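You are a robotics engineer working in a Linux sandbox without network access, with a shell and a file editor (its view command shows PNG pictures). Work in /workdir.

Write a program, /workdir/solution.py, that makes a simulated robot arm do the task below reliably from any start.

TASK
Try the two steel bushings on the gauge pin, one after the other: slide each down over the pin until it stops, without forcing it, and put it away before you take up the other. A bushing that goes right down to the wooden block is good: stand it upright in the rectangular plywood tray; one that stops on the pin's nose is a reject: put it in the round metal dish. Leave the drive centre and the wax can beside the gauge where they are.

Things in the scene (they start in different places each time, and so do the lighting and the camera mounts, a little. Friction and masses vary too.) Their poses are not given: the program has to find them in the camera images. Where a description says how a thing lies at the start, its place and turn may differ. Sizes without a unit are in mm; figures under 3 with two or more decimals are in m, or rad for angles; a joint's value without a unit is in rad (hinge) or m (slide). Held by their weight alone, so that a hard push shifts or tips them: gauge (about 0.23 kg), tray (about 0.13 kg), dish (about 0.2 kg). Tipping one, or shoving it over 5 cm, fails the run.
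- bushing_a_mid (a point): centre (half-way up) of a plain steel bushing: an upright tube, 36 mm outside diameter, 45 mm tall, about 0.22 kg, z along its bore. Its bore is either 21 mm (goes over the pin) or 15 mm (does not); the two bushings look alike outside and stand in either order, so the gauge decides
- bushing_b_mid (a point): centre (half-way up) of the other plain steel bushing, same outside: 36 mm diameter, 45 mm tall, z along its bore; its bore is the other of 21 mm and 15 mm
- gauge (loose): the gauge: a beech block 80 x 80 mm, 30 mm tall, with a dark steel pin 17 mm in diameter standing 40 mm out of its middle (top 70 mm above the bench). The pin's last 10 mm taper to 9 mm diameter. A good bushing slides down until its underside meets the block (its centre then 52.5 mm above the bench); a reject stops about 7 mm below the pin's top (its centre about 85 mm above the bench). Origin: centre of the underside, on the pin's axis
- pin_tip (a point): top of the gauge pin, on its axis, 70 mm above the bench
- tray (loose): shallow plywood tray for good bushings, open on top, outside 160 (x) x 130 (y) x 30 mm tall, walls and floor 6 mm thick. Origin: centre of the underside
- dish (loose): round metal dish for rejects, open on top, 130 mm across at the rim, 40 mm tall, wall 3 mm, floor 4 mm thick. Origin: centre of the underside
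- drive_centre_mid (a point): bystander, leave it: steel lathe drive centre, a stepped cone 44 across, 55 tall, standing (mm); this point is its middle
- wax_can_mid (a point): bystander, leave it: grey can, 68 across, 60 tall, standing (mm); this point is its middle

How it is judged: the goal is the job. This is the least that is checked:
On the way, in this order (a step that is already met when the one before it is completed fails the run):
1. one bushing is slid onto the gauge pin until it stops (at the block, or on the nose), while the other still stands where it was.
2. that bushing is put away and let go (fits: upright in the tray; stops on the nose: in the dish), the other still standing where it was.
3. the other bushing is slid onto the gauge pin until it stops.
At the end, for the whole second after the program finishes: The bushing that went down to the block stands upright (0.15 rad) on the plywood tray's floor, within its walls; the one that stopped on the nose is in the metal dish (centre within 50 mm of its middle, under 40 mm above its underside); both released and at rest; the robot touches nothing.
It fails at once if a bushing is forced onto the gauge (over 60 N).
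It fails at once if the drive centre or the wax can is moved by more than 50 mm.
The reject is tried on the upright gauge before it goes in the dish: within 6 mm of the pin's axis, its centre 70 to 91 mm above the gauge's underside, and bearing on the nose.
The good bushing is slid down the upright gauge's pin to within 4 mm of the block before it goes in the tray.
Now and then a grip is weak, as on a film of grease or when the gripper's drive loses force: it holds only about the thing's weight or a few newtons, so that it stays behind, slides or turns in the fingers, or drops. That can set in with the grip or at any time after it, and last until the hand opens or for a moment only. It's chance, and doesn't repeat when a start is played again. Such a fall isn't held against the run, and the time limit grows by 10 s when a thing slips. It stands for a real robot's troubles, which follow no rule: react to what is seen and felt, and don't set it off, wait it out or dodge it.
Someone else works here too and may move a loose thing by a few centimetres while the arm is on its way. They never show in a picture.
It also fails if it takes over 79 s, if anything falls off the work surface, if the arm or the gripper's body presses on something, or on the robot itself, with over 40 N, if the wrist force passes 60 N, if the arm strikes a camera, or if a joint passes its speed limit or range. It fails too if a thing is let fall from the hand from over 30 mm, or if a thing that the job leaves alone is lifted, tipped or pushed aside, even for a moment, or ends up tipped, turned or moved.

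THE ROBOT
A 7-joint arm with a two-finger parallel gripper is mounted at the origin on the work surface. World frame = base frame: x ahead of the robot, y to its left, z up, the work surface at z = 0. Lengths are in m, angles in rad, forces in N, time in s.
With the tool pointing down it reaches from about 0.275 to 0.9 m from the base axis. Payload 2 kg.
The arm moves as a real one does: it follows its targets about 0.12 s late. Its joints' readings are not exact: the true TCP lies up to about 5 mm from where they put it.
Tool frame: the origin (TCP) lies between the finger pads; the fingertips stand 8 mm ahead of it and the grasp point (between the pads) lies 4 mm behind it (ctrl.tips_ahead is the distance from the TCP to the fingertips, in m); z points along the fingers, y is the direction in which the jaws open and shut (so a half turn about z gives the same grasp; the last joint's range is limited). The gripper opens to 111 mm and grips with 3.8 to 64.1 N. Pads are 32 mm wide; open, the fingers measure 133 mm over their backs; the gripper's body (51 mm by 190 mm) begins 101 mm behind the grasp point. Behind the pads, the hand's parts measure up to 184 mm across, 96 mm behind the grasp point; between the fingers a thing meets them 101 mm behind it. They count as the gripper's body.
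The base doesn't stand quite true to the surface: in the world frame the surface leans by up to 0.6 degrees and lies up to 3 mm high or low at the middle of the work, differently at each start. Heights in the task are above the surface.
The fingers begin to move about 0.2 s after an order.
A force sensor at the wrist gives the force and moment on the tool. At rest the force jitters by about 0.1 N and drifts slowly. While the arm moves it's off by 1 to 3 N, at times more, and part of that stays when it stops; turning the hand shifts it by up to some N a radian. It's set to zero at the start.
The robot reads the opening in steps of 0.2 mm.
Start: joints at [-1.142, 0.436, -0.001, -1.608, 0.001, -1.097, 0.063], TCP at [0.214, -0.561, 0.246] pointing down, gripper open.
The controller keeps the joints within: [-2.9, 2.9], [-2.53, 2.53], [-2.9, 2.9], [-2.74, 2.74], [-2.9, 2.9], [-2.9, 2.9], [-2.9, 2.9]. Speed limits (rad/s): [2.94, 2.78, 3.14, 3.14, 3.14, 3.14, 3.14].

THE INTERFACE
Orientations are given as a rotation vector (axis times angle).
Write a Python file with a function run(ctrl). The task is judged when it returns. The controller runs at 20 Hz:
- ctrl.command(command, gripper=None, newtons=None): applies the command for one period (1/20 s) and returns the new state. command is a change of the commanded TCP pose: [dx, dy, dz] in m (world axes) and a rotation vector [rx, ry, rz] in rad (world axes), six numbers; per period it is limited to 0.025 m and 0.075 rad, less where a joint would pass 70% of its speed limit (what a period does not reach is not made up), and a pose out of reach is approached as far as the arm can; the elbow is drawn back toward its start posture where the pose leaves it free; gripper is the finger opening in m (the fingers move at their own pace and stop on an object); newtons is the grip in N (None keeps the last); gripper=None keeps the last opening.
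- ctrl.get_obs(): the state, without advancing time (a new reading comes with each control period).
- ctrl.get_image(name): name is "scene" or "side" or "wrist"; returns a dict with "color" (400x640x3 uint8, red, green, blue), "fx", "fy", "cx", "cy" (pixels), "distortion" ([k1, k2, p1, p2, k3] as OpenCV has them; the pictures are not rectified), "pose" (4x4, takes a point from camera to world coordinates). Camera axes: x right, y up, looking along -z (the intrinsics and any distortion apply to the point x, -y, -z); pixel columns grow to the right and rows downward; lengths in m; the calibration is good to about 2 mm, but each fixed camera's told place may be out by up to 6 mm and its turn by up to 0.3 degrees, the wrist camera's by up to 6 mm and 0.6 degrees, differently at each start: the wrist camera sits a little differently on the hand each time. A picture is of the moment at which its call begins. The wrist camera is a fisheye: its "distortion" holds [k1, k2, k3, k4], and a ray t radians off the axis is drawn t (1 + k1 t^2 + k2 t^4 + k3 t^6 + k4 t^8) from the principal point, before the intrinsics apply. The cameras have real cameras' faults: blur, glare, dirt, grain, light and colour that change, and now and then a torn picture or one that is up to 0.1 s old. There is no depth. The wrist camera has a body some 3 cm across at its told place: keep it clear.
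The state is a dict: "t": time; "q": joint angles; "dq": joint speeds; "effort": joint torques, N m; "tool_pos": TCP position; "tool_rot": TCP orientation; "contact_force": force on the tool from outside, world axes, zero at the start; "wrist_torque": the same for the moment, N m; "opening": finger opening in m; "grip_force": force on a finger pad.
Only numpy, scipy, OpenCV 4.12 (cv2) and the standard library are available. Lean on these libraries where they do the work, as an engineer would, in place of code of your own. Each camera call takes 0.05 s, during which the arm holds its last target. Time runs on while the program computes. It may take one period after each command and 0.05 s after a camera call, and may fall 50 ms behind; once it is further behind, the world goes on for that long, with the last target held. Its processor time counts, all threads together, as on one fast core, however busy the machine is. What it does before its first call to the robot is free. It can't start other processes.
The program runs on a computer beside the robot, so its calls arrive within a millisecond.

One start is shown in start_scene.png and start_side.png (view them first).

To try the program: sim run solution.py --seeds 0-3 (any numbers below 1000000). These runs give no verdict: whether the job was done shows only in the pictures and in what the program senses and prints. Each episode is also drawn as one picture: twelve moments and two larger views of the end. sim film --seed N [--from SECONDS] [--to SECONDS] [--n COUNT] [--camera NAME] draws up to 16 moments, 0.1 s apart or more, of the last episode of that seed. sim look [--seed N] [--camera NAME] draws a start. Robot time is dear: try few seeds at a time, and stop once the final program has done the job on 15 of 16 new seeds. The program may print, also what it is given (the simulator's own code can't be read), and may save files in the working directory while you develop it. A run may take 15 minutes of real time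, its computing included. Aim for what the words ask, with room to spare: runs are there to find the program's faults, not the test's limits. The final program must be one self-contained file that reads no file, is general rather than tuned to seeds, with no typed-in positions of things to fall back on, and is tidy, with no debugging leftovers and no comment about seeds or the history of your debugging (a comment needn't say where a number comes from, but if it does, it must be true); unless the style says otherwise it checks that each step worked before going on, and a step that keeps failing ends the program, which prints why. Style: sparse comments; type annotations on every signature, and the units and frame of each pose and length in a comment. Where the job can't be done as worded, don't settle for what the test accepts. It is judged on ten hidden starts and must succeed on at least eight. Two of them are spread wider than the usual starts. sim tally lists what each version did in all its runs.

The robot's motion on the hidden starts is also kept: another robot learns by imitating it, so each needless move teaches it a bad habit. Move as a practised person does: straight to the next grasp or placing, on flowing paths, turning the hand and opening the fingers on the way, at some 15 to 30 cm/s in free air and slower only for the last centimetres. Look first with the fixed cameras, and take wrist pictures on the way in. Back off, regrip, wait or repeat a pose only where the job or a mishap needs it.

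```bash
cd /workdir; ls -la; sim --help; nproc; python3 -V
```

View /workdir/start_scene.png

View /workdir/start_side.png

```text
total 884
drwxr-xr-x  3 agent agent   4096 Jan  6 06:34 .
drwxr-xr-x 23 root  root    4096 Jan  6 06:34 ..
drwxr-xr-x  2 agent agent   4096 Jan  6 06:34 pics
-rw-r--r--  1 agent agent 578224 Jan  1  1970 start_scene.png
-rw-r--r--  1 agent agent 308449 Jan  1  1970 start_side.png
usage: sim [-h] {run,look,film,tally} ...

positional arguments:
  {run,look,film,tally}

options:
  -h, --help            show this help message and exit
4
Python 3.13.15
```

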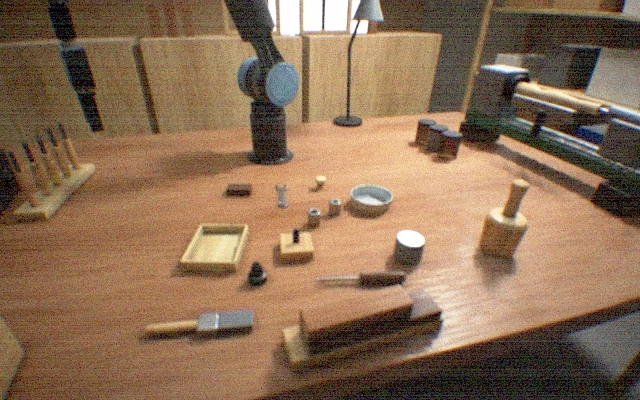

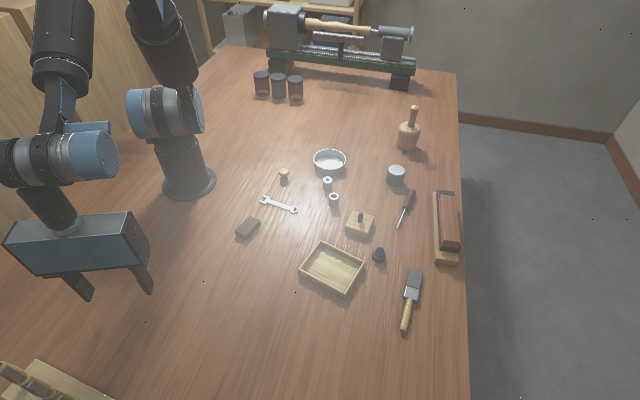

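```bash
cd /workdir; for c in run look film tally; do sim $c --help; done; ls pics; for s in 0 1 2 3 4 5; do sim look --seed $s; done; ls pics
```

```text
usage: sim run [-h] [--seeds SEEDS] [--film] program

positional arguments:
  program

options:
  -h, --help     show this help message and exit
  --seeds SEEDS
  --film
usage: sim look [-h] [--seed SEED] [--camera CAMERA]

options:
  -h, --help       show this help message and exit
  --seed SEED
  --camera CAMERA
usage: sim film [-h] [--seed SEED] [--from START] [--to STOP] [--n N]
                [--camera CAMERA]

options:
  -h, --help       show this help message and exit
  --seed SEED
  --from START
  --to STOP
  --n N
  --camera CAMERA
usage: sim tally [-h] [program]

positional arguments:
  program

options:
  -h, --help  show this help message and exit
picture: /workdir/pics/look_1.png
picture: /workdir/pics/look_2.png
picture: /workdir/pics/look_3.png
picture: /workdir/pics/look_4.png
picture: /workdir/pics/look_5.png
picture: /workdir/pics/look_6.png
look_1.png
look_2.png
look_3.png
look_4.png
look_5.png
look_6.png
```

```bash
cd /workdir; python3 -c "
import cv2
for i in range(1,7): print(cv2.imread(f'pics/look_{i}.png').shape)"; python3 -c "import matplotlib" 
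```

View /workdir/pics/look_2.png

```text
(400, 640, 3)
(400, 640, 3)
(400, 640, 3)
(400, 640, 3)
(400, 640, 3)
(400, 640, 3)
Traceback (most recent call last):
  File "<string>", line 1, in <module>
    import matplotlib
ModuleNotFoundError: No module named 'matplotlib'
```

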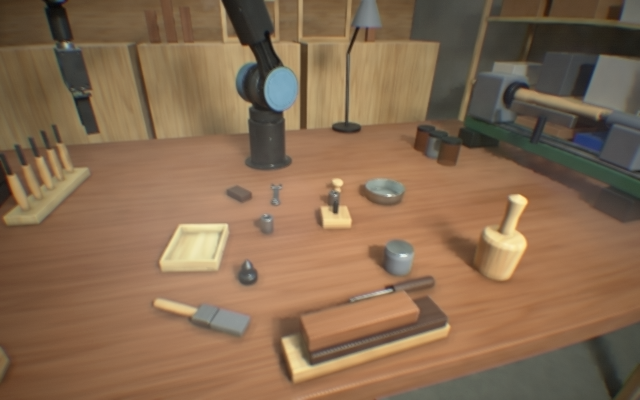

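```bash
cd /workdir; mkdir -p data dev; cat > dev/cap.py <<'E'
import pickle, time, os, numpy as np
def run(ctrl):
    o=ctrl.get_obs()
    d={'obs':o}
    for n in ('scene','side','wrist'):
        d[n]=[ctrl.get_image(n) for _ in range(3)]
    k=len(os.listdir('/workdir/data'))
    name=f'/workdir/data/s_{time.time():.3f}_{os.getpid()}.pkl'
    pickle.dump(d,open(name,'wb'))
    print(name)
    np.set_printoptions(precision=4,suppress=True)
    if k==0:
      print(o, ctrl.tips_ahead, [a for a in dir(ctrl) if a[0]!='_'])
      for n in ('scene','side','wrist'):
        print(n,{k:v for k,v in d[n][0].items() if k!='color'})
E
time sim run dev/cap.py --seeds 0-3; ls data pics
```

```text
seed 0: ran (1.75 s)
  peaks (forces smoothed over 0.04 s; joint_speed as a share of its limit): {'wrist_N': 0.02, 'joint_speed': 0.0}
  printed:
    /workdir/data/s_1799217303.158_1242.pkl
seed 1: ran (1.75 s)
  peaks (forces smoothed over 0.04 s; joint_speed as a share of its limit): {'wrist_N': 0.02, 'joint_speed': 0.0}
  printed:
    /workdir/data/s_1799217303.138_1247.pkl
seed 2: ran (1.75 s)
  peaks (forces smoothed over 0.04 s; joint_speed as a share of its limit): {'wrist_N': 0.03, 'joint_speed': 0.0}
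  printed:
    /workdir/data/s_1799217302.976_1249.pkl
    {'t': 0.0, 'q': array([-1.1416,  0.4363, -0.0011, -1.6082,  0.0007, -1.0971,  0.063 ]), 'dq': array([ 0.0017,  0.0009,  0.0017, -0.002 ,  0.0012,  0.0006,  0.0004]), 'effort': array([ -0.2332, -44.5801,  -2.1029,  15.2829,  -0.7074,   0.0129,
            -0.0016]), 'tool_pos': array([ 0.2142, -0.5605,  0.2464]), 'tool_rot': array([-2.5875,  1.7815, -0.0001]), 'contact_force': array([0., 0., 0.]), 'wrist_torque': array([ 0.0006,  0.0034, -0.0018]), 'grip_force': 0.0, 'opening': 0.111241} 0.008 ['MotionError', 'command', 'get_image', 'get_obs', 'tips_ahead']
    scene {'fx': 326.13, 'fy': 324.79, 'cx': 300.79, 'cy': 206.64, 'distortion': array([ 0.023, -0.038,  0.   ,  0.   ,  0.   ]), 'pose': array([[ 0.2054, -0.4999,  0.8414,  1.3115],
           [ 0.9786,  0.1162, -0.1699, -0.1747],
           [-0.0128,  0.8583,  0.513 ,  0.5279],
           [ 0.    ,  0.    ,  0.    ,  1.    ]])}
    side {'fx': 344.6666666666667, 'fy': 344.6666666666667, 'cx': 319.5, 'cy': 199.5, 'distortion': array([-0.,  0.,  0.,  0.,  0.]), 'pose': array([[ 0.9805, -0.1517,  0.1251,  0.6957],
           [ 0.1961,  0.7084, -0.678 , -0.7992],
           [ 0.0143,  0.6893,  0.7243,  0.8966],
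           [ 0.    ,  0.    ,  0.    ,  1.    ]])}
    wrist {'fx': 352.83333333333337, 'fy': 353.7222222222223, 'cx': 319.5, 'cy': 199.5, 'distortion': array([ 0.37  ,  1.0895, -2.0858,  0.9109]), 'pose': array([[-0.9342,  0.3455,  0.0885,  0.2447],
           [-0.3566, -0.9049, -0.2324, -0.6322],
           [-0.0002, -0.2487,  0.9686,  0.4346],
           [ 0.    ,  0.    ,  0.    ,  1.    ]])}
seed 3: ran (1.75 s)
  peaks (forces smoothed over 0.04 s; joint_speed as a share of its limit): {'wrist_N': 0.02, 'joint_speed': 0.0}
  printed:
    /workdir/data/s_1799217303.091_1248.pkl
4 run
data:
s_1799217302.976_1249.pkl
s_1799217303.091_1248.pkl
s_1799217303.138_1247.pkl
s_1799217303.158_1242.pkl

pics:
look_1.png
look_2.png
look_3.png
look_4.png
look_5.png
look_6.png

real	0m9.351s
user	0m0.048s
sys	0m0.007s
```

```bash
cd /workdir; sim run dev/cap.py --seeds 4-23 > cap.log; cat > dev/ren.py <<'E'
import re,os,sys
t=open(sys.argv[1]).read()
for m in re.finditer(r'seed (\d+):.*?(/workdir/data/s_\S+pkl)',t,re.S):
    os.rename(m[2],f'/workdir/data/start{m[1]}.pkl')
E
python3 dev/ren.py cap.log; cd data; mv *_1242.pkl start0.pkl; mv *_1247.pkl start1.pkl; mv *_1249.pkl start2.pkl; mv *_1248.pkl start3.pkl; ls; cd ..
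cat > dev/mont.py <<'E'
import pickle,cv2,numpy as np
np.set_printoptions(precision=3,suppress=True,linewidth=200)
D=[pickle.load(open(f'data/start{i}.pkl','rb')) for i in range(24)]
for n in ('scene','side','wrist'):
    for d in D[:8]:
        c=d[n][0]; print(n,c['fx'],c['fy'],c['cx'],c['cy'],c['distortion'],c['pose'][:3,3],c['pose'][:3,2])
for n in ('scene','side'):
  for k in range(2):
    ims=[d[n][0]['color'][100:340,140:520,::-1] if n=='scene' else d[n][0]['color'][100:340,160:540,::-1] for d in D[12*k:12*k+12]]
    m=np.vstack([np.hstack(ims[i*3:i*3+3]) for i in range(4)])
    cv2.imwrite(f'pics/m_{n}{k}.png',cv2.resize(m,None,fx=1.5,fy=1.5,interpolation=cv2.INTER_CUBIC))
cv2.imwrite('pics/w.png',np.vstack([np.hstack([D[2*j+i]['wrist'][0]['color'][...,::-1] for i in range(2)]) for j in range(2)]))
E
python3 dev/mont.py
```

View /workdir/pics/m_scene0.png

View /workdir/pics/m_side0.png

View /workdir/pics/m_side1.png

View /workdir/pics/w.png

```text
start0.pkl
start1.pkl
start10.pkl
start11.pkl
start12.pkl
start13.pkl
start14.pkl
start15.pkl
start16.pkl
start17.pkl
start18.pkl
start19.pkl
start2.pkl
start20.pkl
start21.pkl
start22.pkl
start23.pkl
start3.pkl
start4.pkl
start5.pkl
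start6.pkl
start7.pkl
start8.pkl
start9.pkl
scene 326.13 324.79 300.79 206.64 [ 0.023 -0.038  0.     0.     0.   ] [ 1.293 -0.18   0.544] [ 0.833 -0.191  0.518]
scene 326.13 324.79 300.79 206.64 [ 0.023 -0.038  0.     0.     0.   ] [ 1.3   -0.198  0.498] [ 0.847 -0.223  0.482]
scene 326.13 324.79 300.79 206.64 [ 0.023 -0.038  0.     0.     0.   ] [ 1.312 -0.175  0.528] [ 0.841 -0.17   0.513]
scene 326.13 324.79 300.79 206.64 [ 0.023 -0.038  0.     0.     0.   ] [ 1.306 -0.188  0.534] [ 0.833 -0.185  0.522]
scene 326.13 324.79 300.79 206.64 [ 0.023 -0.038  0.     0.     0.   ] [ 1.312 -0.16   0.528] [ 0.855 -0.185  0.485]
scene 326.13 324.79 300.79 206.64 [ 0.023 -0.038  0.     0.     0.   ] [ 1.3   -0.194  0.526] [ 0.84  -0.203  0.503]
scene 326.13 324.79 300.79 206.64 [ 0.023 -0.038  0.     0.     0.   ] [ 1.299 -0.184  0.532] [ 0.838 -0.205  0.505]
scene 326.13 324.79 300.79 206.64 [ 0.023 -0.038  0.     0.     0.   ] [ 1.285 -0.198  0.507] [ 0.843 -0.203  0.498]
side 344.6666666666667 344.6666666666667 319.5 199.5 [-0.  0.  0.  0.  0.] [ 0.702 -0.816  0.864] [ 0.142 -0.703  0.696]
side 344.6666666666667 344.6666666666667 319.5 199.5 [-0.  0.  0.  0.  0.] [ 0.708 -0.796  0.879] [ 0.147 -0.691  0.708]
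side 344.6666666666667 344.6666666666667 319.5 199.5 [-0.  0.  0.  0.  0.] [ 0.696 -0.799  0.897] [ 0.125 -0.678  0.724]
side 344.6666666666667 344.6666666666667 319.5 199.5 [-0.  0.  0.  0.  0.] [ 0.672 -0.79   0.864] [ 0.13  -0.693  0.709]
side 344.6666666666667 344.6666666666667 319.5 199.5 [-0.  0.  0.  0.  0.] [ 0.722 -0.822  0.898] [ 0.18  -0.688  0.703]
side 344.6666666666667 344.6666666666667 319.5 199.5 [-0.  0.  0.  0.  0.] [ 0.684 -0.808  0.878] [ 0.137 -0.705  0.696]
side 344.6666666666667 344.6666666666667 319.5 199.5 [-0.  0.  0.  0.  0.] [ 0.708 -0.812  0.879] [ 0.16  -0.701  0.695]
side 344.6666666666667 344.6666666666667 319.5 199.5 [-0.  0.  0.  0.  0.] [ 0.679 -0.823  0.882] [ 0.137 -0.7    0.701]
wrist 352.83333333333337 353.7222222222223 319.5 199.5 [ 0.37   1.09  -2.086  0.911] [ 0.245 -0.632  0.435] [ 0.088 -0.232  0.969]
wrist 352.83333333333337 353.7222222222223 319.5 199.5 [ 0.37   1.09  -2.086  0.911] [ 0.245 -0.632  0.434] [ 0.089 -0.234  0.968]
wrist 352.83333333333337 353.7222222222223 319.5 199.5 [ 0.37   1.09  -2.086  0.911] [ 0.245 -0.632  0.435] [ 0.088 -0.232  0.969]
wrist 352.83333333333337 353.7222222222223 319.5 199.5 [ 0.37   1.09  -2.086  0.911] [ 0.245 -0.632  0.434] [ 0.089 -0.234  0.968]
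wrist 352.83333333333337 353.7222222222223 319.5 199.5 [ 0.37   1.09  -2.086  0.911] [ 0.245 -0.632  0.434] [ 0.089 -0.234  0.968]
wrist 352.83333333333337 353.7222222222223 319.5 199.5 [ 0.37   1.09  -2.086  0.911] [ 0.245 -0.632  0.434] [ 0.089 -0.234  0.968]
wrist 352.83333333333337 353.7222222222223 319.5 199.5 [ 0.37   1.09  -2.086  0.911] [ 0.245 -0.632  0.434] [ 0.089 -0.233  0.968]
wrist 352.83333333333337 353.7222222222223 319.5 199.5 [ 0.37   1.09  -2.086  0.911] [ 0.245 -0.632  0.435] [ 0.088 -0.232  0.969]
```

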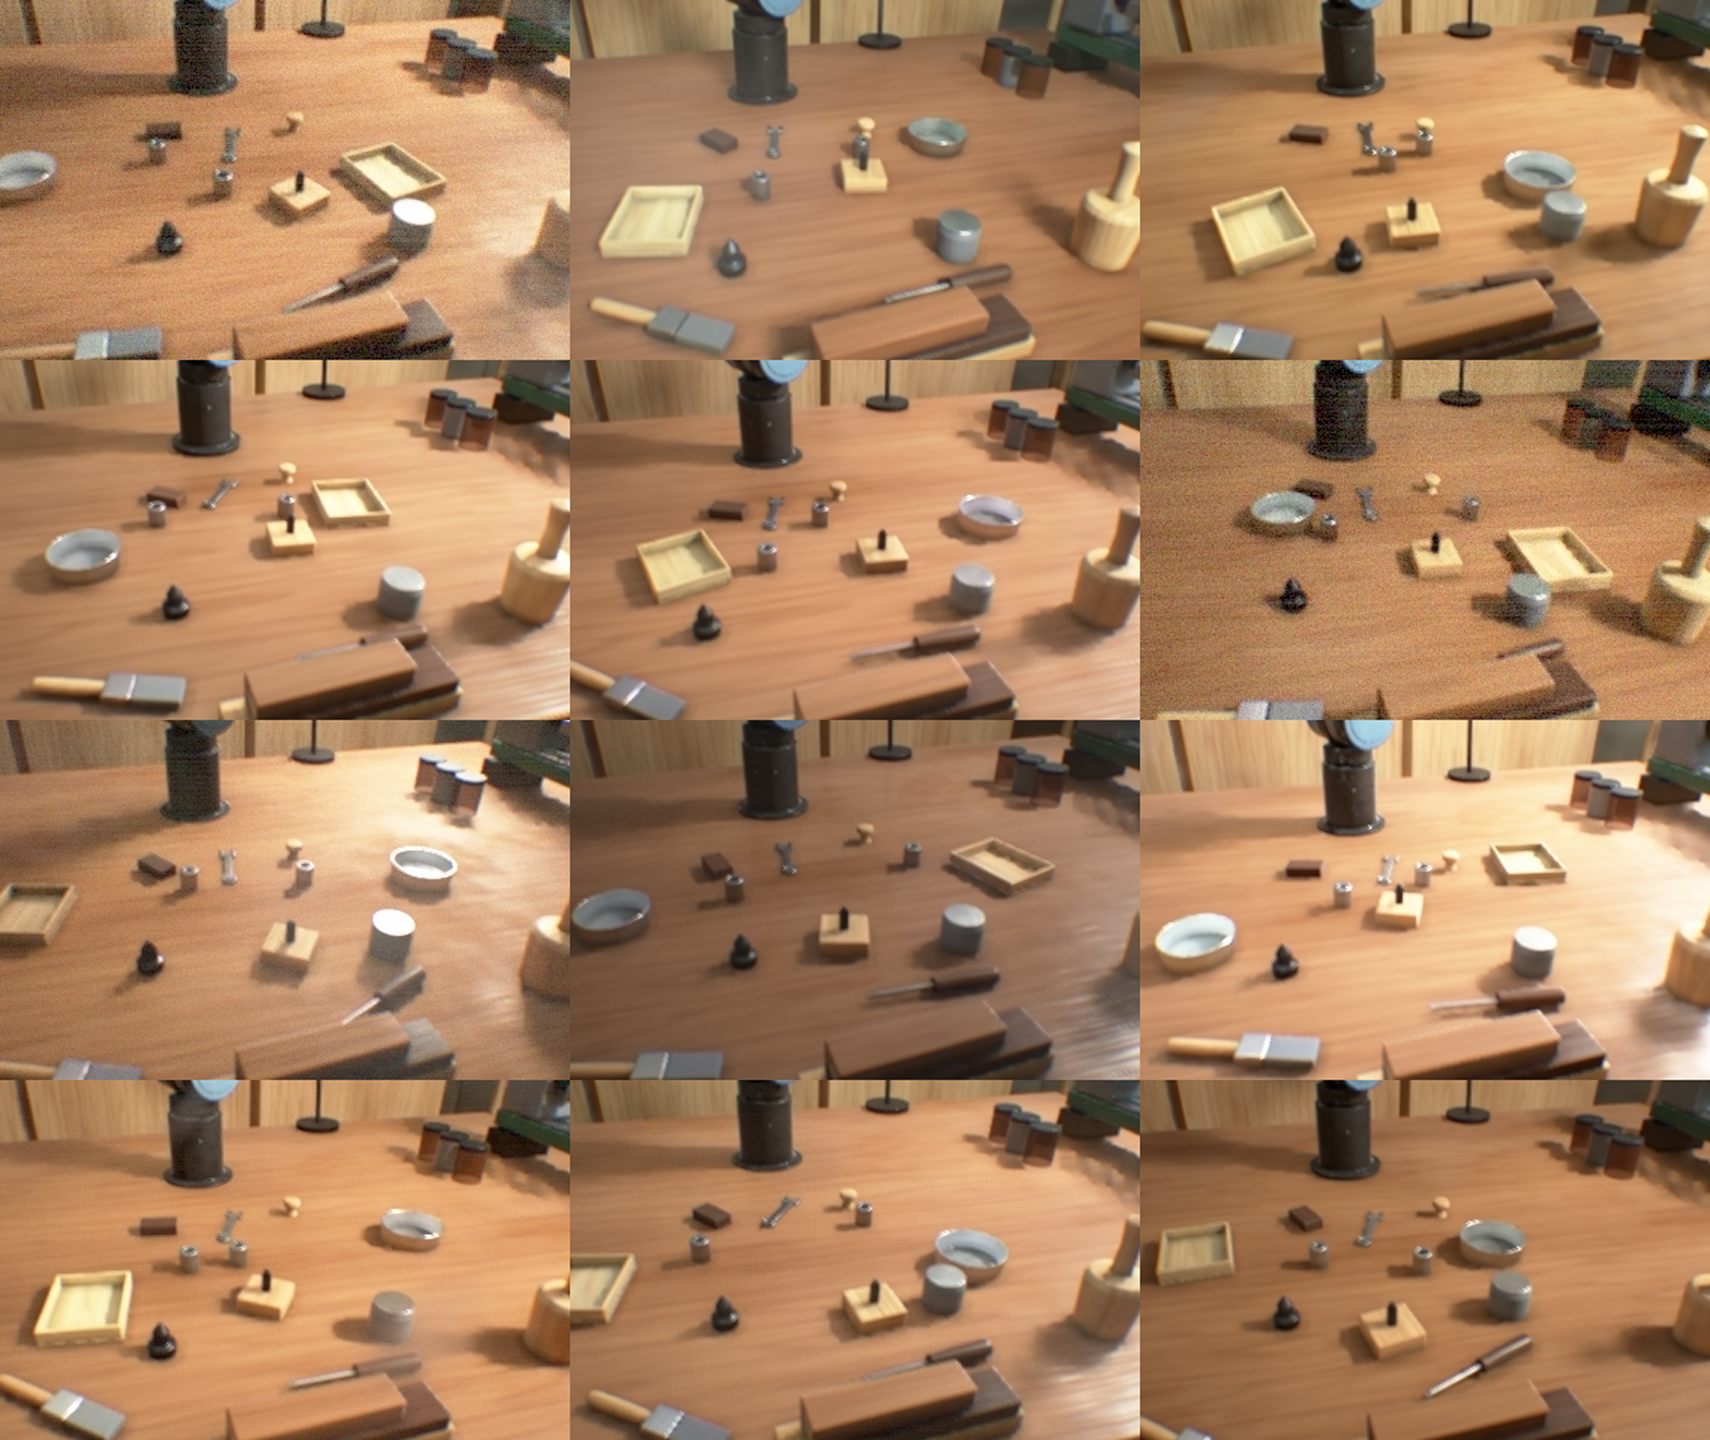

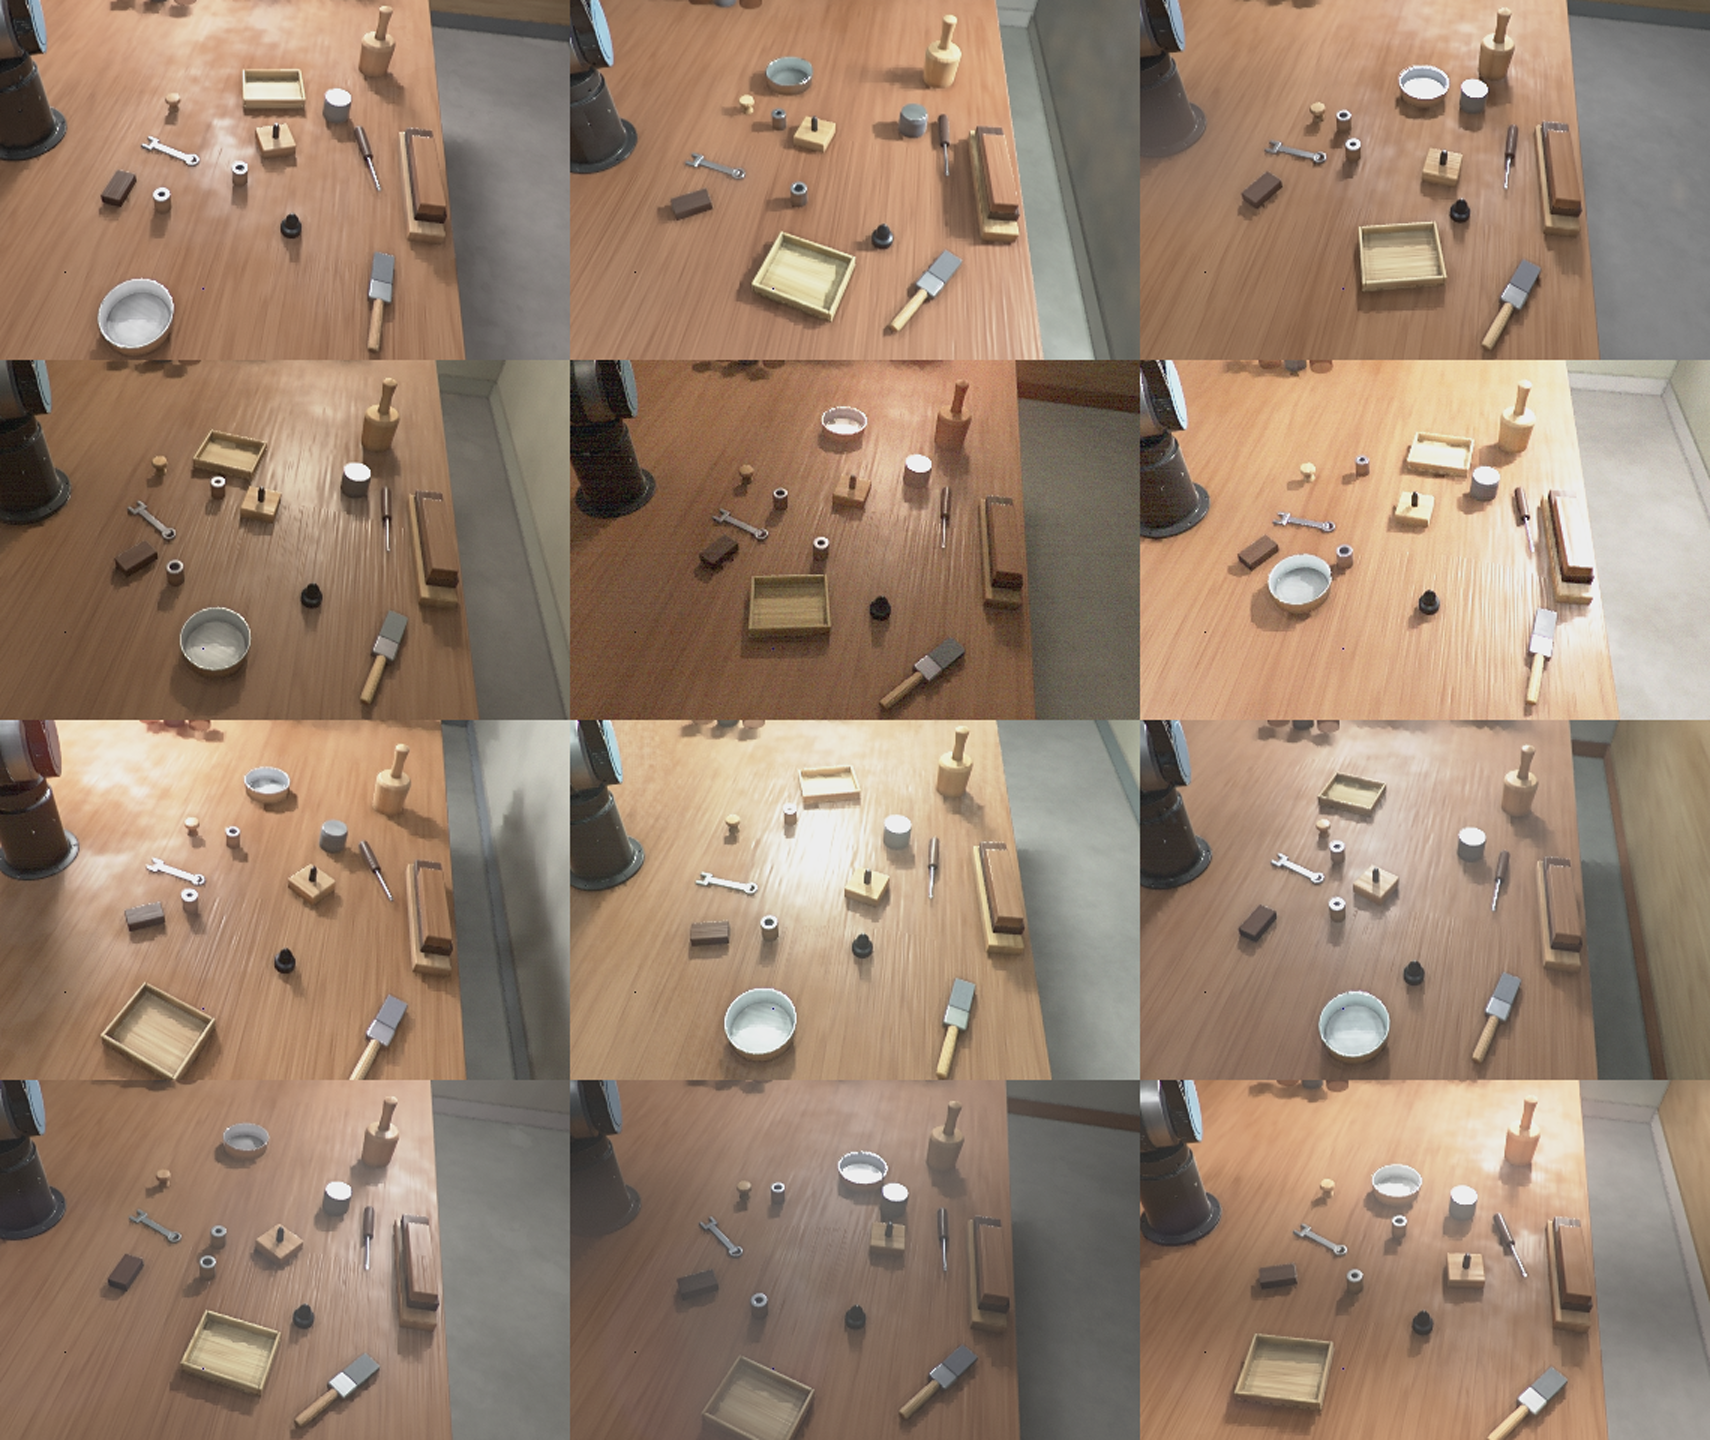

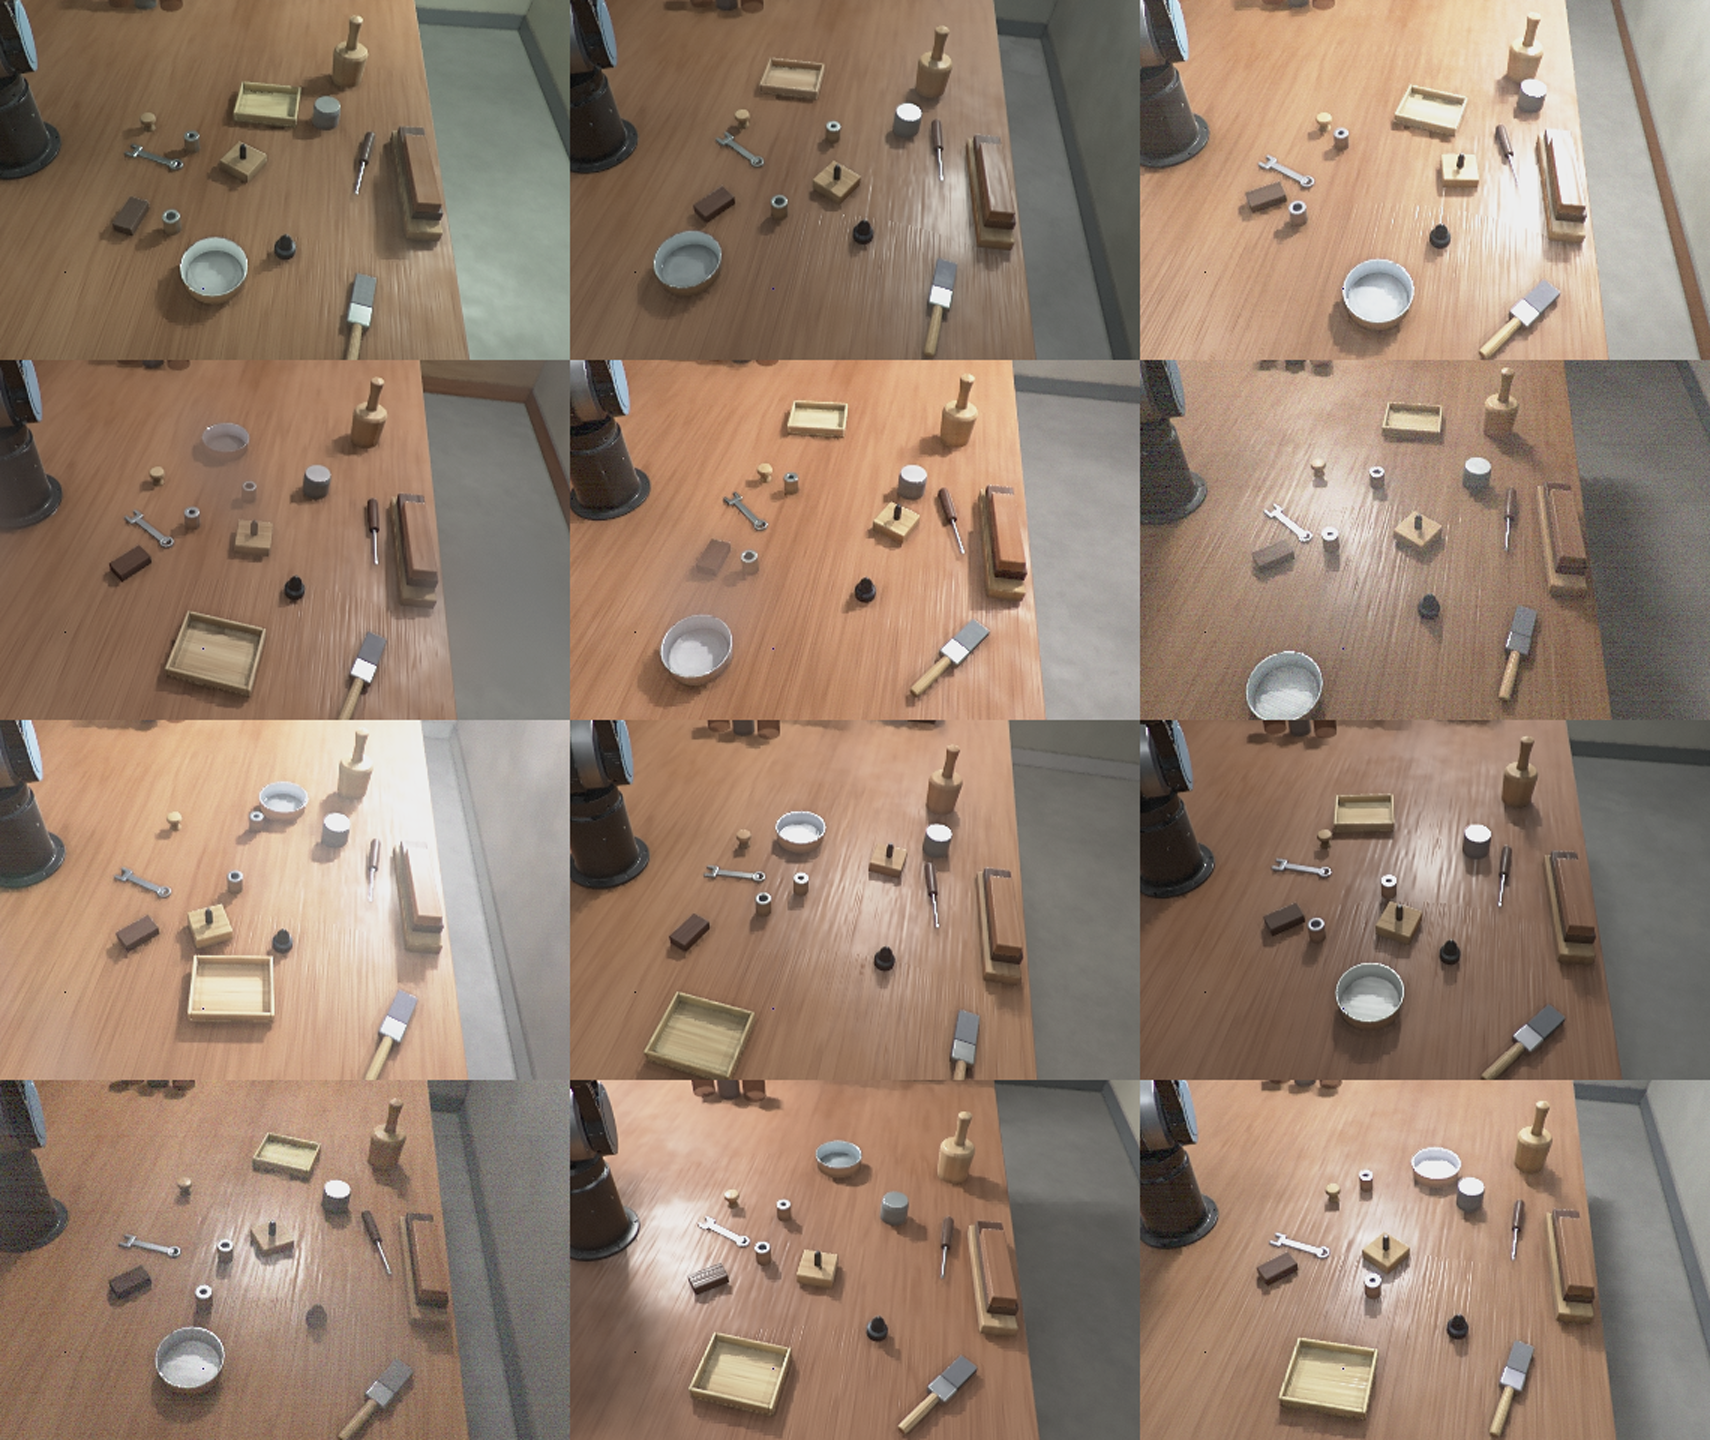

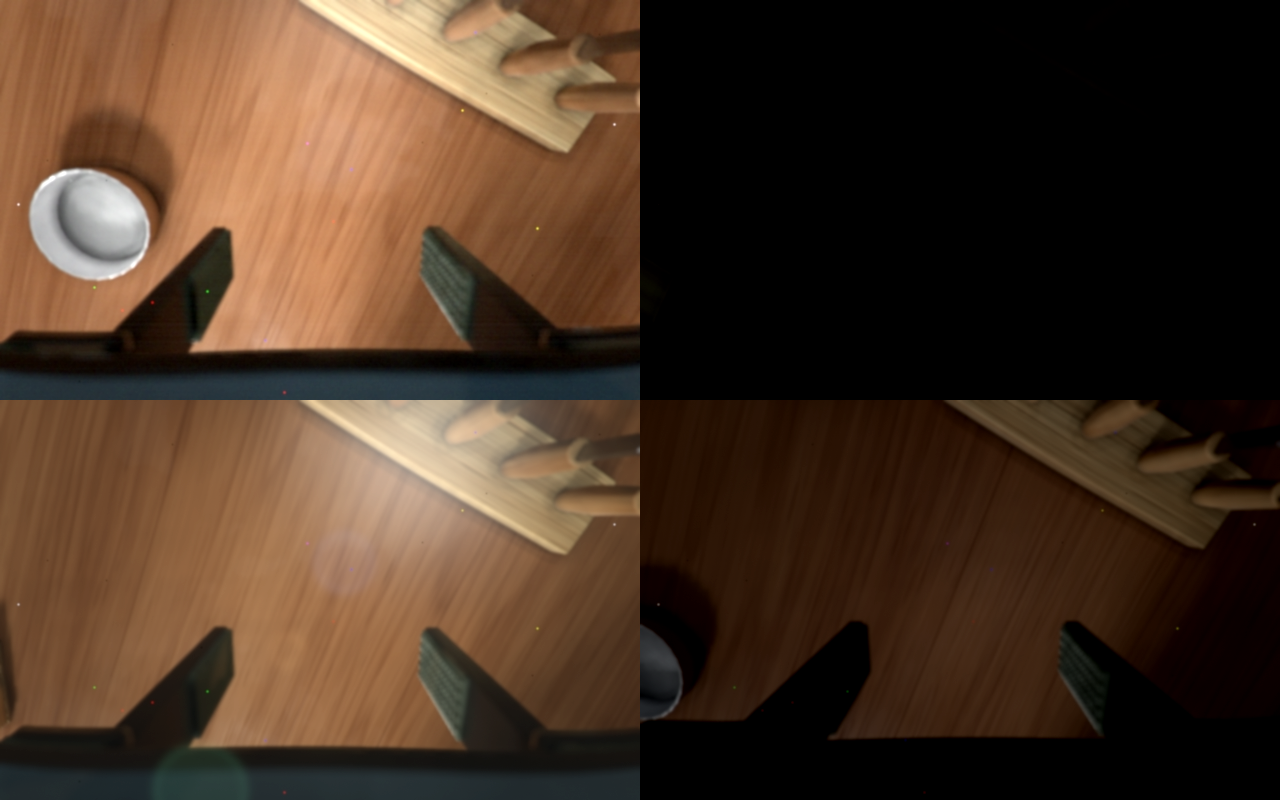

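```bash
cd /workdir; cat > dev/a.py <<'E'
import pickle,cv2,numpy as np
from scipy.spatial.transform import Rotation as R
np.set_printoptions(precision=4,suppress=True,linewidth=200)
D=[pickle.load(open(f'data/start{i}.pkl','rb')) for i in range(24)]
for i,d in enumerate(D):
    o=d['obs'];T=np.eye(4);T[:3,:3]=R.from_rotvec(o['tool_rot']).as_matrix();T[:3,3]=o['tool_pos']
    X=np.linalg.inv(T)@d['wrist'][0]['pose']
    print(i,[[int(c['color'].mean()) for c in d[n]] for n in ('scene','side','wrist')],X[:3,3],X[:3,2])
print(X)
E
python3 dev/a.py
```

```text
0 [[117, 119, 117], [117, 117, 117], [103, 103, 103]] [ 0.0779 -0.003  -0.1882] [ 0.2486  0.0001 -0.9686]
1 [[107, 106, 106], [121, 121, 121], [0, 0, 0]] [ 0.0779 -0.003  -0.1882] [ 0.2486  0.0001 -0.9686]
2 [[116, 116, 115], [112, 112, 112], [88, 88, 88]] [ 0.0779 -0.003  -0.1882] [ 0.2486  0.0001 -0.9686]
3 [[121, 114, 119], [100, 100, 100], [20, 20, 20]] [ 0.0779 -0.003  -0.1882] [ 0.2486  0.0001 -0.9686]
4 [[111, 112, 113], [85, 85, 85], [114, 115, 115]] [ 0.0779 -0.003  -0.1882] [ 0.2486  0.0001 -0.9686]
5 [[105, 107, 105], [166, 166, 166], [0, 0, 0]] [ 0.0779 -0.003  -0.1882] [ 0.2486  0.0001 -0.9686]
6 [[107, 110, 110], [131, 134, 135], [130, 130, 130]] [ 0.0779 -0.003  -0.1882] [ 0.2486  0.0001 -0.9686]
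7 [[81, 76, 80], [141, 141, 141], [30, 30, 30]] [ 0.0779 -0.003  -0.1882] [ 0.2486  0.0001 -0.9686]
8 [[140, 138, 138], [118, 118, 118], [64, 64, 64]] [ 0.0779 -0.003  -0.1882] [ 0.2486  0.0001 -0.9686]
9 [[116, 116, 112], [108, 108, 108], [90, 91, 91]] [ 0.0779 -0.003  -0.1882] [ 0.2486  0.0001 -0.9686]
10 [[107, 106, 103], [90, 91, 90], [121, 121, 121]] [ 0.0779 -0.003  -0.1882] [ 0.2486  0.0001 -0.9686]
11 [[91, 91, 91], [124, 125, 127], [126, 126, 126]] [ 0.0779 -0.003  -0.1882] [ 0.2486  0.0001 -0.9686]
12 [[120, 117, 119], [99, 101, 99], [0, 0, 0]] [ 0.0779 -0.003  -0.1882] [ 0.2486  0.0001 -0.9686]
13 [[122, 121, 122], [90, 90, 90], [91, 91, 91]] [ 0.0779 -0.003  -0.1882] [ 0.2486  0.0001 -0.9686]
14 [[109, 107, 111], [158, 158, 158], [59, 59, 59]] [ 0.0779 -0.003  -0.1882] [ 0.2486  0.0001 -0.9686]
15 [[82, 84, 83], [100, 100, 100], [131, 131, 131]] [ 0.0779 -0.003  -0.1882] [ 0.2486  0.0001 -0.9686]
16 [[105, 106, 105], [129, 129, 129], [92, 90, 92]] [ 0.0779 -0.003  -0.1882] [ 0.2486  0.0001 -0.9686]
17 [[130, 129, 129], [112, 111, 112], [5, 5, 5]] [ 0.0779 -0.003  -0.1882] [ 0.2486  0.0001 -0.9686]
18 [[92, 90, 93], [154, 154, 154], [1, 1, 1]] [ 0.0779 -0.003  -0.1882] [ 0.2486  0.0001 -0.9686]
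19 [[116, 115, 115], [107, 107, 107], [0, 0, 0]] [ 0.0779 -0.003  -0.1882] [ 0.2486  0.0001 -0.9686]
20 [[78, 78, 78], [92, 92, 92], [0, 0, 0]] [ 0.0779 -0.003  -0.1882] [ 0.2486  0.0001 -0.9686]
21 [[74, 72, 72], [110, 110, 110], [0, 0, 0]] [ 0.0779 -0.003  -0.1882] [ 0.2486  0.0001 -0.9686]
22 [[112, 113, 114], [111, 111, 111], [0, 0, 0]] [ 0.0779 -0.003  -0.1882] [ 0.2486  0.0001 -0.9686]
23 [[87, 87, 85], [128, 128, 128], [174, 174, 174]] [ 0.0779 -0.003  -0.1882] [ 0.2486  0.0001 -0.9686]
[[-0.0002  0.9686  0.2486  0.0779]
 [ 1.      0.0002  0.0001 -0.003 ]
 [ 0.0001  0.2486 -0.9686 -0.1882]
 [ 0.      0.      0.      1.    ]]
```

```bash
cd /workdir; cat > dev/cap2.py <<'E'
import pickle, time, os, numpy as np
from scipy.spatial.transform import Rotation as R
def run(ctrl):
    o=ctrl.get_obs()
    p=o['tool_pos'].copy(); r=R.from_rotvec(o['tool_rot'])
    log=[];ims=[]
    goal=np.array([0.5,0,0.2]); N=60
    yaw0=np.arctan2(*r.as_matrix()[1::-1,0]); s0=0
    for i in range(N+30):
        u=min(1,(i+1)/N); s=u*u*(3-2*u)
        o=ctrl.command(np.r_[(goal-p)*(s-s0),0,0,-yaw0*(s-s0)],gripper=0.07 if i>50 else None); s0=s
        log.append((o,p+(goal-p)*s))
        if i%10==0:
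            im=ctrl.get_image('wrist'); ims.append((im,o,ctrl.get_obs()))
    name=f'/workdir/data/s_{time.time():.3f}_{os.getpid()}.pkl'
    pickle.dump((log,ims),open(name,'wb'))
    print(name,[(round(o['t'],2),round(o2['t'],2),int(im['color'].mean())) for im,o,o2 in ims])
E
sim run dev/cap2.py --seeds 1,3,5 | tee cap.log;  sed -i 's/start{m/{sys.argv[2]}{m/' dev/ren.py; python3 dev/ren.py cap.log mv; python3 -c "
import pickle,cv2,numpy as np
rows=[]
for s in (1,3,5):
    log,ims=pickle.load(open(f'data/mv{s}.pkl','rb'))
    rows.append(np.hstack([ims[i][0]['color'][...,::-1] for i in (2,4,8)]))
cv2.imwrite('pics/w.png',np.vstack(rows))
np.set_printoptions(precision=4,suppress=True,linewidth=200)
for o,c in log[::2]: print(round(o['t'],2),c,o['tool_pos']-c,o['contact_force'],o['opening'])
"
```

View /workdir/pics/w.png

```text
seed 1: ran (6.25 s)
  peaks (forces smoothed over 0.04 s; joint_speed as a share of its limit): {'wrist_N': 1.79, 'joint_speed': 0.18}
  printed:
    /workdir/data/s_1799217405.473_12758.pkl [(0.05, 0.1, 0), (0.6, 0.65, 0), (1.15, 1.2, 0), (1.7, 1.75, 0), (2.25, 2.3, 0), (2.8, 2.85, 0), (3.35, 3.4, 0), (3.9, 3.95, 0), (4.45, 4.5, 0)]
seed 3: ran (6.25 s)
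  peaks (forces smoothed over 0.04 s; joint_speed as a share of its limit): {'wrist_N': 1.79, 'joint_speed': 0.18}; upsets: ['bushing_a was moved 25 mm at 1.5 s']
  printed:
    /workdir/data/s_1799217405.054_12757.pkl [(0.05, 0.1, 20), (0.6, 0.65, 20), (1.15, 1.2, 21), (1.7, 1.75, 22), (2.25, 2.3, 24), (2.8, 2.85, 26), (3.35, 3.4, 23), (3.9, 3.95, 23), (4.45, 4.5, 23)]
seed 5: ran (6.25 s)
  peaks (forces smoothed over 0.04 s; joint_speed as a share of its limit): {'wrist_N': 1.78, 'joint_speed': 0.18}
  printed:
    /workdir/data/s_1799217405.368_12759.pkl [(0.05, 0.1, 0), (0.6, 0.65, 0), (1.15, 1.2, 0), (1.7, 1.75, 0), (2.25, 2.3, 0), (2.8, 2.85, 0), (3.35, 3.4, 0), (3.9, 3.95, 0), (4.45, 4.5, 0)]
seed 1 drawn, picture: /workdir/pics/film_27_1.png
seed 3 drawn, picture: /workdir/pics/film_27_3.png
seed 5 drawn, picture: /workdir/pics/film_27_5.png
3 run
0.05 [ 0.2142 -0.5596  0.2457] [-0.0002 -0.0005  0.    ] [-0.2723 -0.0376  0.1526] 0.111241
0.2 [ 0.216  -0.556   0.2454] [-0.0021 -0.0038  0.0002] [-0.0846 -0.487   0.4717] 0.111241
0.3 [ 0.2196 -0.549   0.2449] [-0.0047 -0.008   0.0001] [-0.3042 -0.7367 -0.019 ] 0.111241
0.4 [ 0.2247 -0.5389  0.244 ] [-0.0065 -0.0112  0.0005] [-0.2926 -0.6475  0.3223] 0.111241
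0.5 [ 0.2313 -0.526   0.243 ] [-0.0074 -0.0141  0.0013] [-0.3046 -0.0558 -0.5161] 0.111241
0.6 [ 0.2393 -0.5105  0.2417] [-0.0083 -0.0167  0.002 ] [-0.2853 -0.4462 -0.2041] 0.111241
0.75 [ 0.2484 -0.4926  0.2402] [-0.007  -0.0157  0.003 ] [-0.0538 -0.3601  0.3164] 0.111241
0.85 [ 0.2587 -0.4725  0.2386] [-0.0109 -0.0226  0.0026] [ 0.2782 -1.3968 -0.4639] 0.111241
0.95 [ 0.2698 -0.4506  0.2368] [-0.0127 -0.0244  0.002 ] [-0.1572  0.0396  0.5241] 0.111241
1.05 [ 0.2819 -0.4271  0.2349] [-0.0132 -0.026   0.0026] [-1.4395 -0.5005  0.3089] 0.111241
1.15 [ 0.2946 -0.4022  0.2329] [-0.0137 -0.0275  0.003 ] [-0.3312 -0.5357  1.5976] 0.111241
1.3 [ 0.3078 -0.3762  0.2307] [-0.0109 -0.0231  0.0036] [-0.1074  0.2651  0.5953] 0.111241
1.4 [ 0.3216 -0.3494  0.2285] [-0.0152 -0.0311  0.0033] [-0.0638 -2.3162 -0.0831] 0.111241
1.5 [ 0.3356 -0.3219  0.2263] [-0.0161 -0.0316  0.0028] [-0.9357 -0.9035 -0.0382] 0.111241
1.6 [ 0.3498 -0.294   0.224 ] [-0.0157 -0.0316  0.0033] [ 0.4151  0.5789 -0.8293] 0.111241
1.7 [ 0.3641 -0.266   0.2217] [-0.0155 -0.0316  0.0037] [-0.6967  0.1244 -0.1761] 0.111241
1.85 [ 0.3784 -0.2382  0.2195] [-0.0118 -0.0247  0.0035] [ 0.4691 -0.9095 -0.3183] 0.111241
1.95 [ 0.3924 -0.2107  0.2172] [-0.0155 -0.0318  0.0036] [-0.9659 -1.4828  0.4174] 0.111241
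2.05 [ 0.4061 -0.1838  0.215 ] [-0.0153 -0.0313  0.0034] [ 1.1392 -0.5285  0.5769] 0.111241
2.15 [ 0.4194 -0.1578  0.2129] [-0.0143 -0.0296  0.0037] [-0.208   0.3127  0.9224] 0.111241
2.25 [ 0.4321 -0.1329  0.2109] [-0.0134 -0.0282  0.0043] [-0.8422 -0.5562  0.5304] 0.111241
2.4 [ 0.4441 -0.1094  0.2089] [-0.011  -0.0203  0.0031] [-0.8237 -1.4817  0.2198] 0.111241
2.5 [ 0.4553 -0.0875  0.2071] [-0.0133 -0.0256  0.0034] [-0.4481 -1.2838  0.6243] 0.111241
2.6 [ 0.4655 -0.0675  0.2055] [-0.0121 -0.0238  0.0033] [ 0.7415 -0.3563  0.5808] 0.111241
2.7 [ 0.4747 -0.0496  0.2041] [-0.0106 -0.0206  0.003 ] [0.3452 0.1156 0.3329] 0.111241
2.8 [ 0.4826 -0.034   0.2028] [-0.009  -0.0178  0.0027] [ 0.3704 -0.1609  0.0552] 0.111241
2.95 [ 0.4892 -0.0211  0.2017] [-0.0059 -0.0112  0.0017] [ 0.3566 -0.2593  0.0266] 0.111241
3.05 [ 0.4944 -0.011   0.2009] [-0.006  -0.0124  0.002 ] [-0.2104 -1.0693 -0.5656] 0.111241
3.15 [ 0.4979 -0.0041  0.2003] [-0.0037 -0.0085  0.0018] [-0.0513 -0.83    0.1866] 0.09333100000000001
3.25 [ 0.4998 -0.0005  0.2   ] [-0.0019 -0.0043  0.001 ] [-0.1546  0.1385  0.4971] 0.07363
3.35 [0.5 0.  0.2] [-0.0003 -0.0013  0.0005] [ 0.1273 -0.1325  0.1109] 0.07044600000000001
3.5 [0.5 0.  0.2] [-0.     -0.0009  0.0007] [-0.0287 -0.7779 -0.4935] 0.070048
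3.6 [0.5 0.  0.2] [ 0.     -0.0012  0.001 ] [-0.4061 -0.5009 -0.2879] 0.070048
3.7 [0.5 0.  0.2] [ 0.0001 -0.0014  0.0011] [-0.0728 -0.5297 -0.2334] 0.070048
3.8 [0.5 0.  0.2] [ 0.0001 -0.001   0.0009] [-0.1131 -0.823  -0.2288] 0.070048
3.9 [0.5 0.  0.2] [ 0.0001 -0.0006  0.0007] [-0.3397 -0.6424 -0.4343] 0.070048
4.05 [0.5 0.  0.2] [ 0.0001 -0.0004  0.0007] [-0.106  -0.745  -0.0635] 0.070048
4.15 [0.5 0.  0.2] [ 0.0001 -0.0004  0.0007] [-0.2007 -0.9295 -0.1144] 0.070048
4.25 [0.5 0.  0.2] [ 0.0001 -0.0007  0.0008] [-0.3241 -0.5216  0.0462] 0.070048
4.35 [0.5 0.  0.2] [ 0.0001 -0.0006  0.0007] [-0.1354 -0.6407  0.0013] 0.070048
4.45 [0.5 0.  0.2] [ 0.0001 -0.0004  0.0007] [-0.0455 -0.4345  0.1304] 0.070048
4.6 [0.5 0.  0.2] [ 0.0001 -0.0004  0.0007] [-0.183  -0.6627  0.1928] 0.070048
4.7 [0.5 0.  0.2] [ 0.0001 -0.0004  0.0007] [-0.1798 -0.8163  0.2824] 0.070048
4.8 [0.5 0.  0.2] [ 0.0001 -0.0006  0.0008] [-0.0282 -0.6734 -0.1787] 0.070048
4.9 [0.5 0.  0.2] [ 0.0001 -0.0006  0.0007] [ 0.0238 -0.5329  0.0671] 0.070048
```

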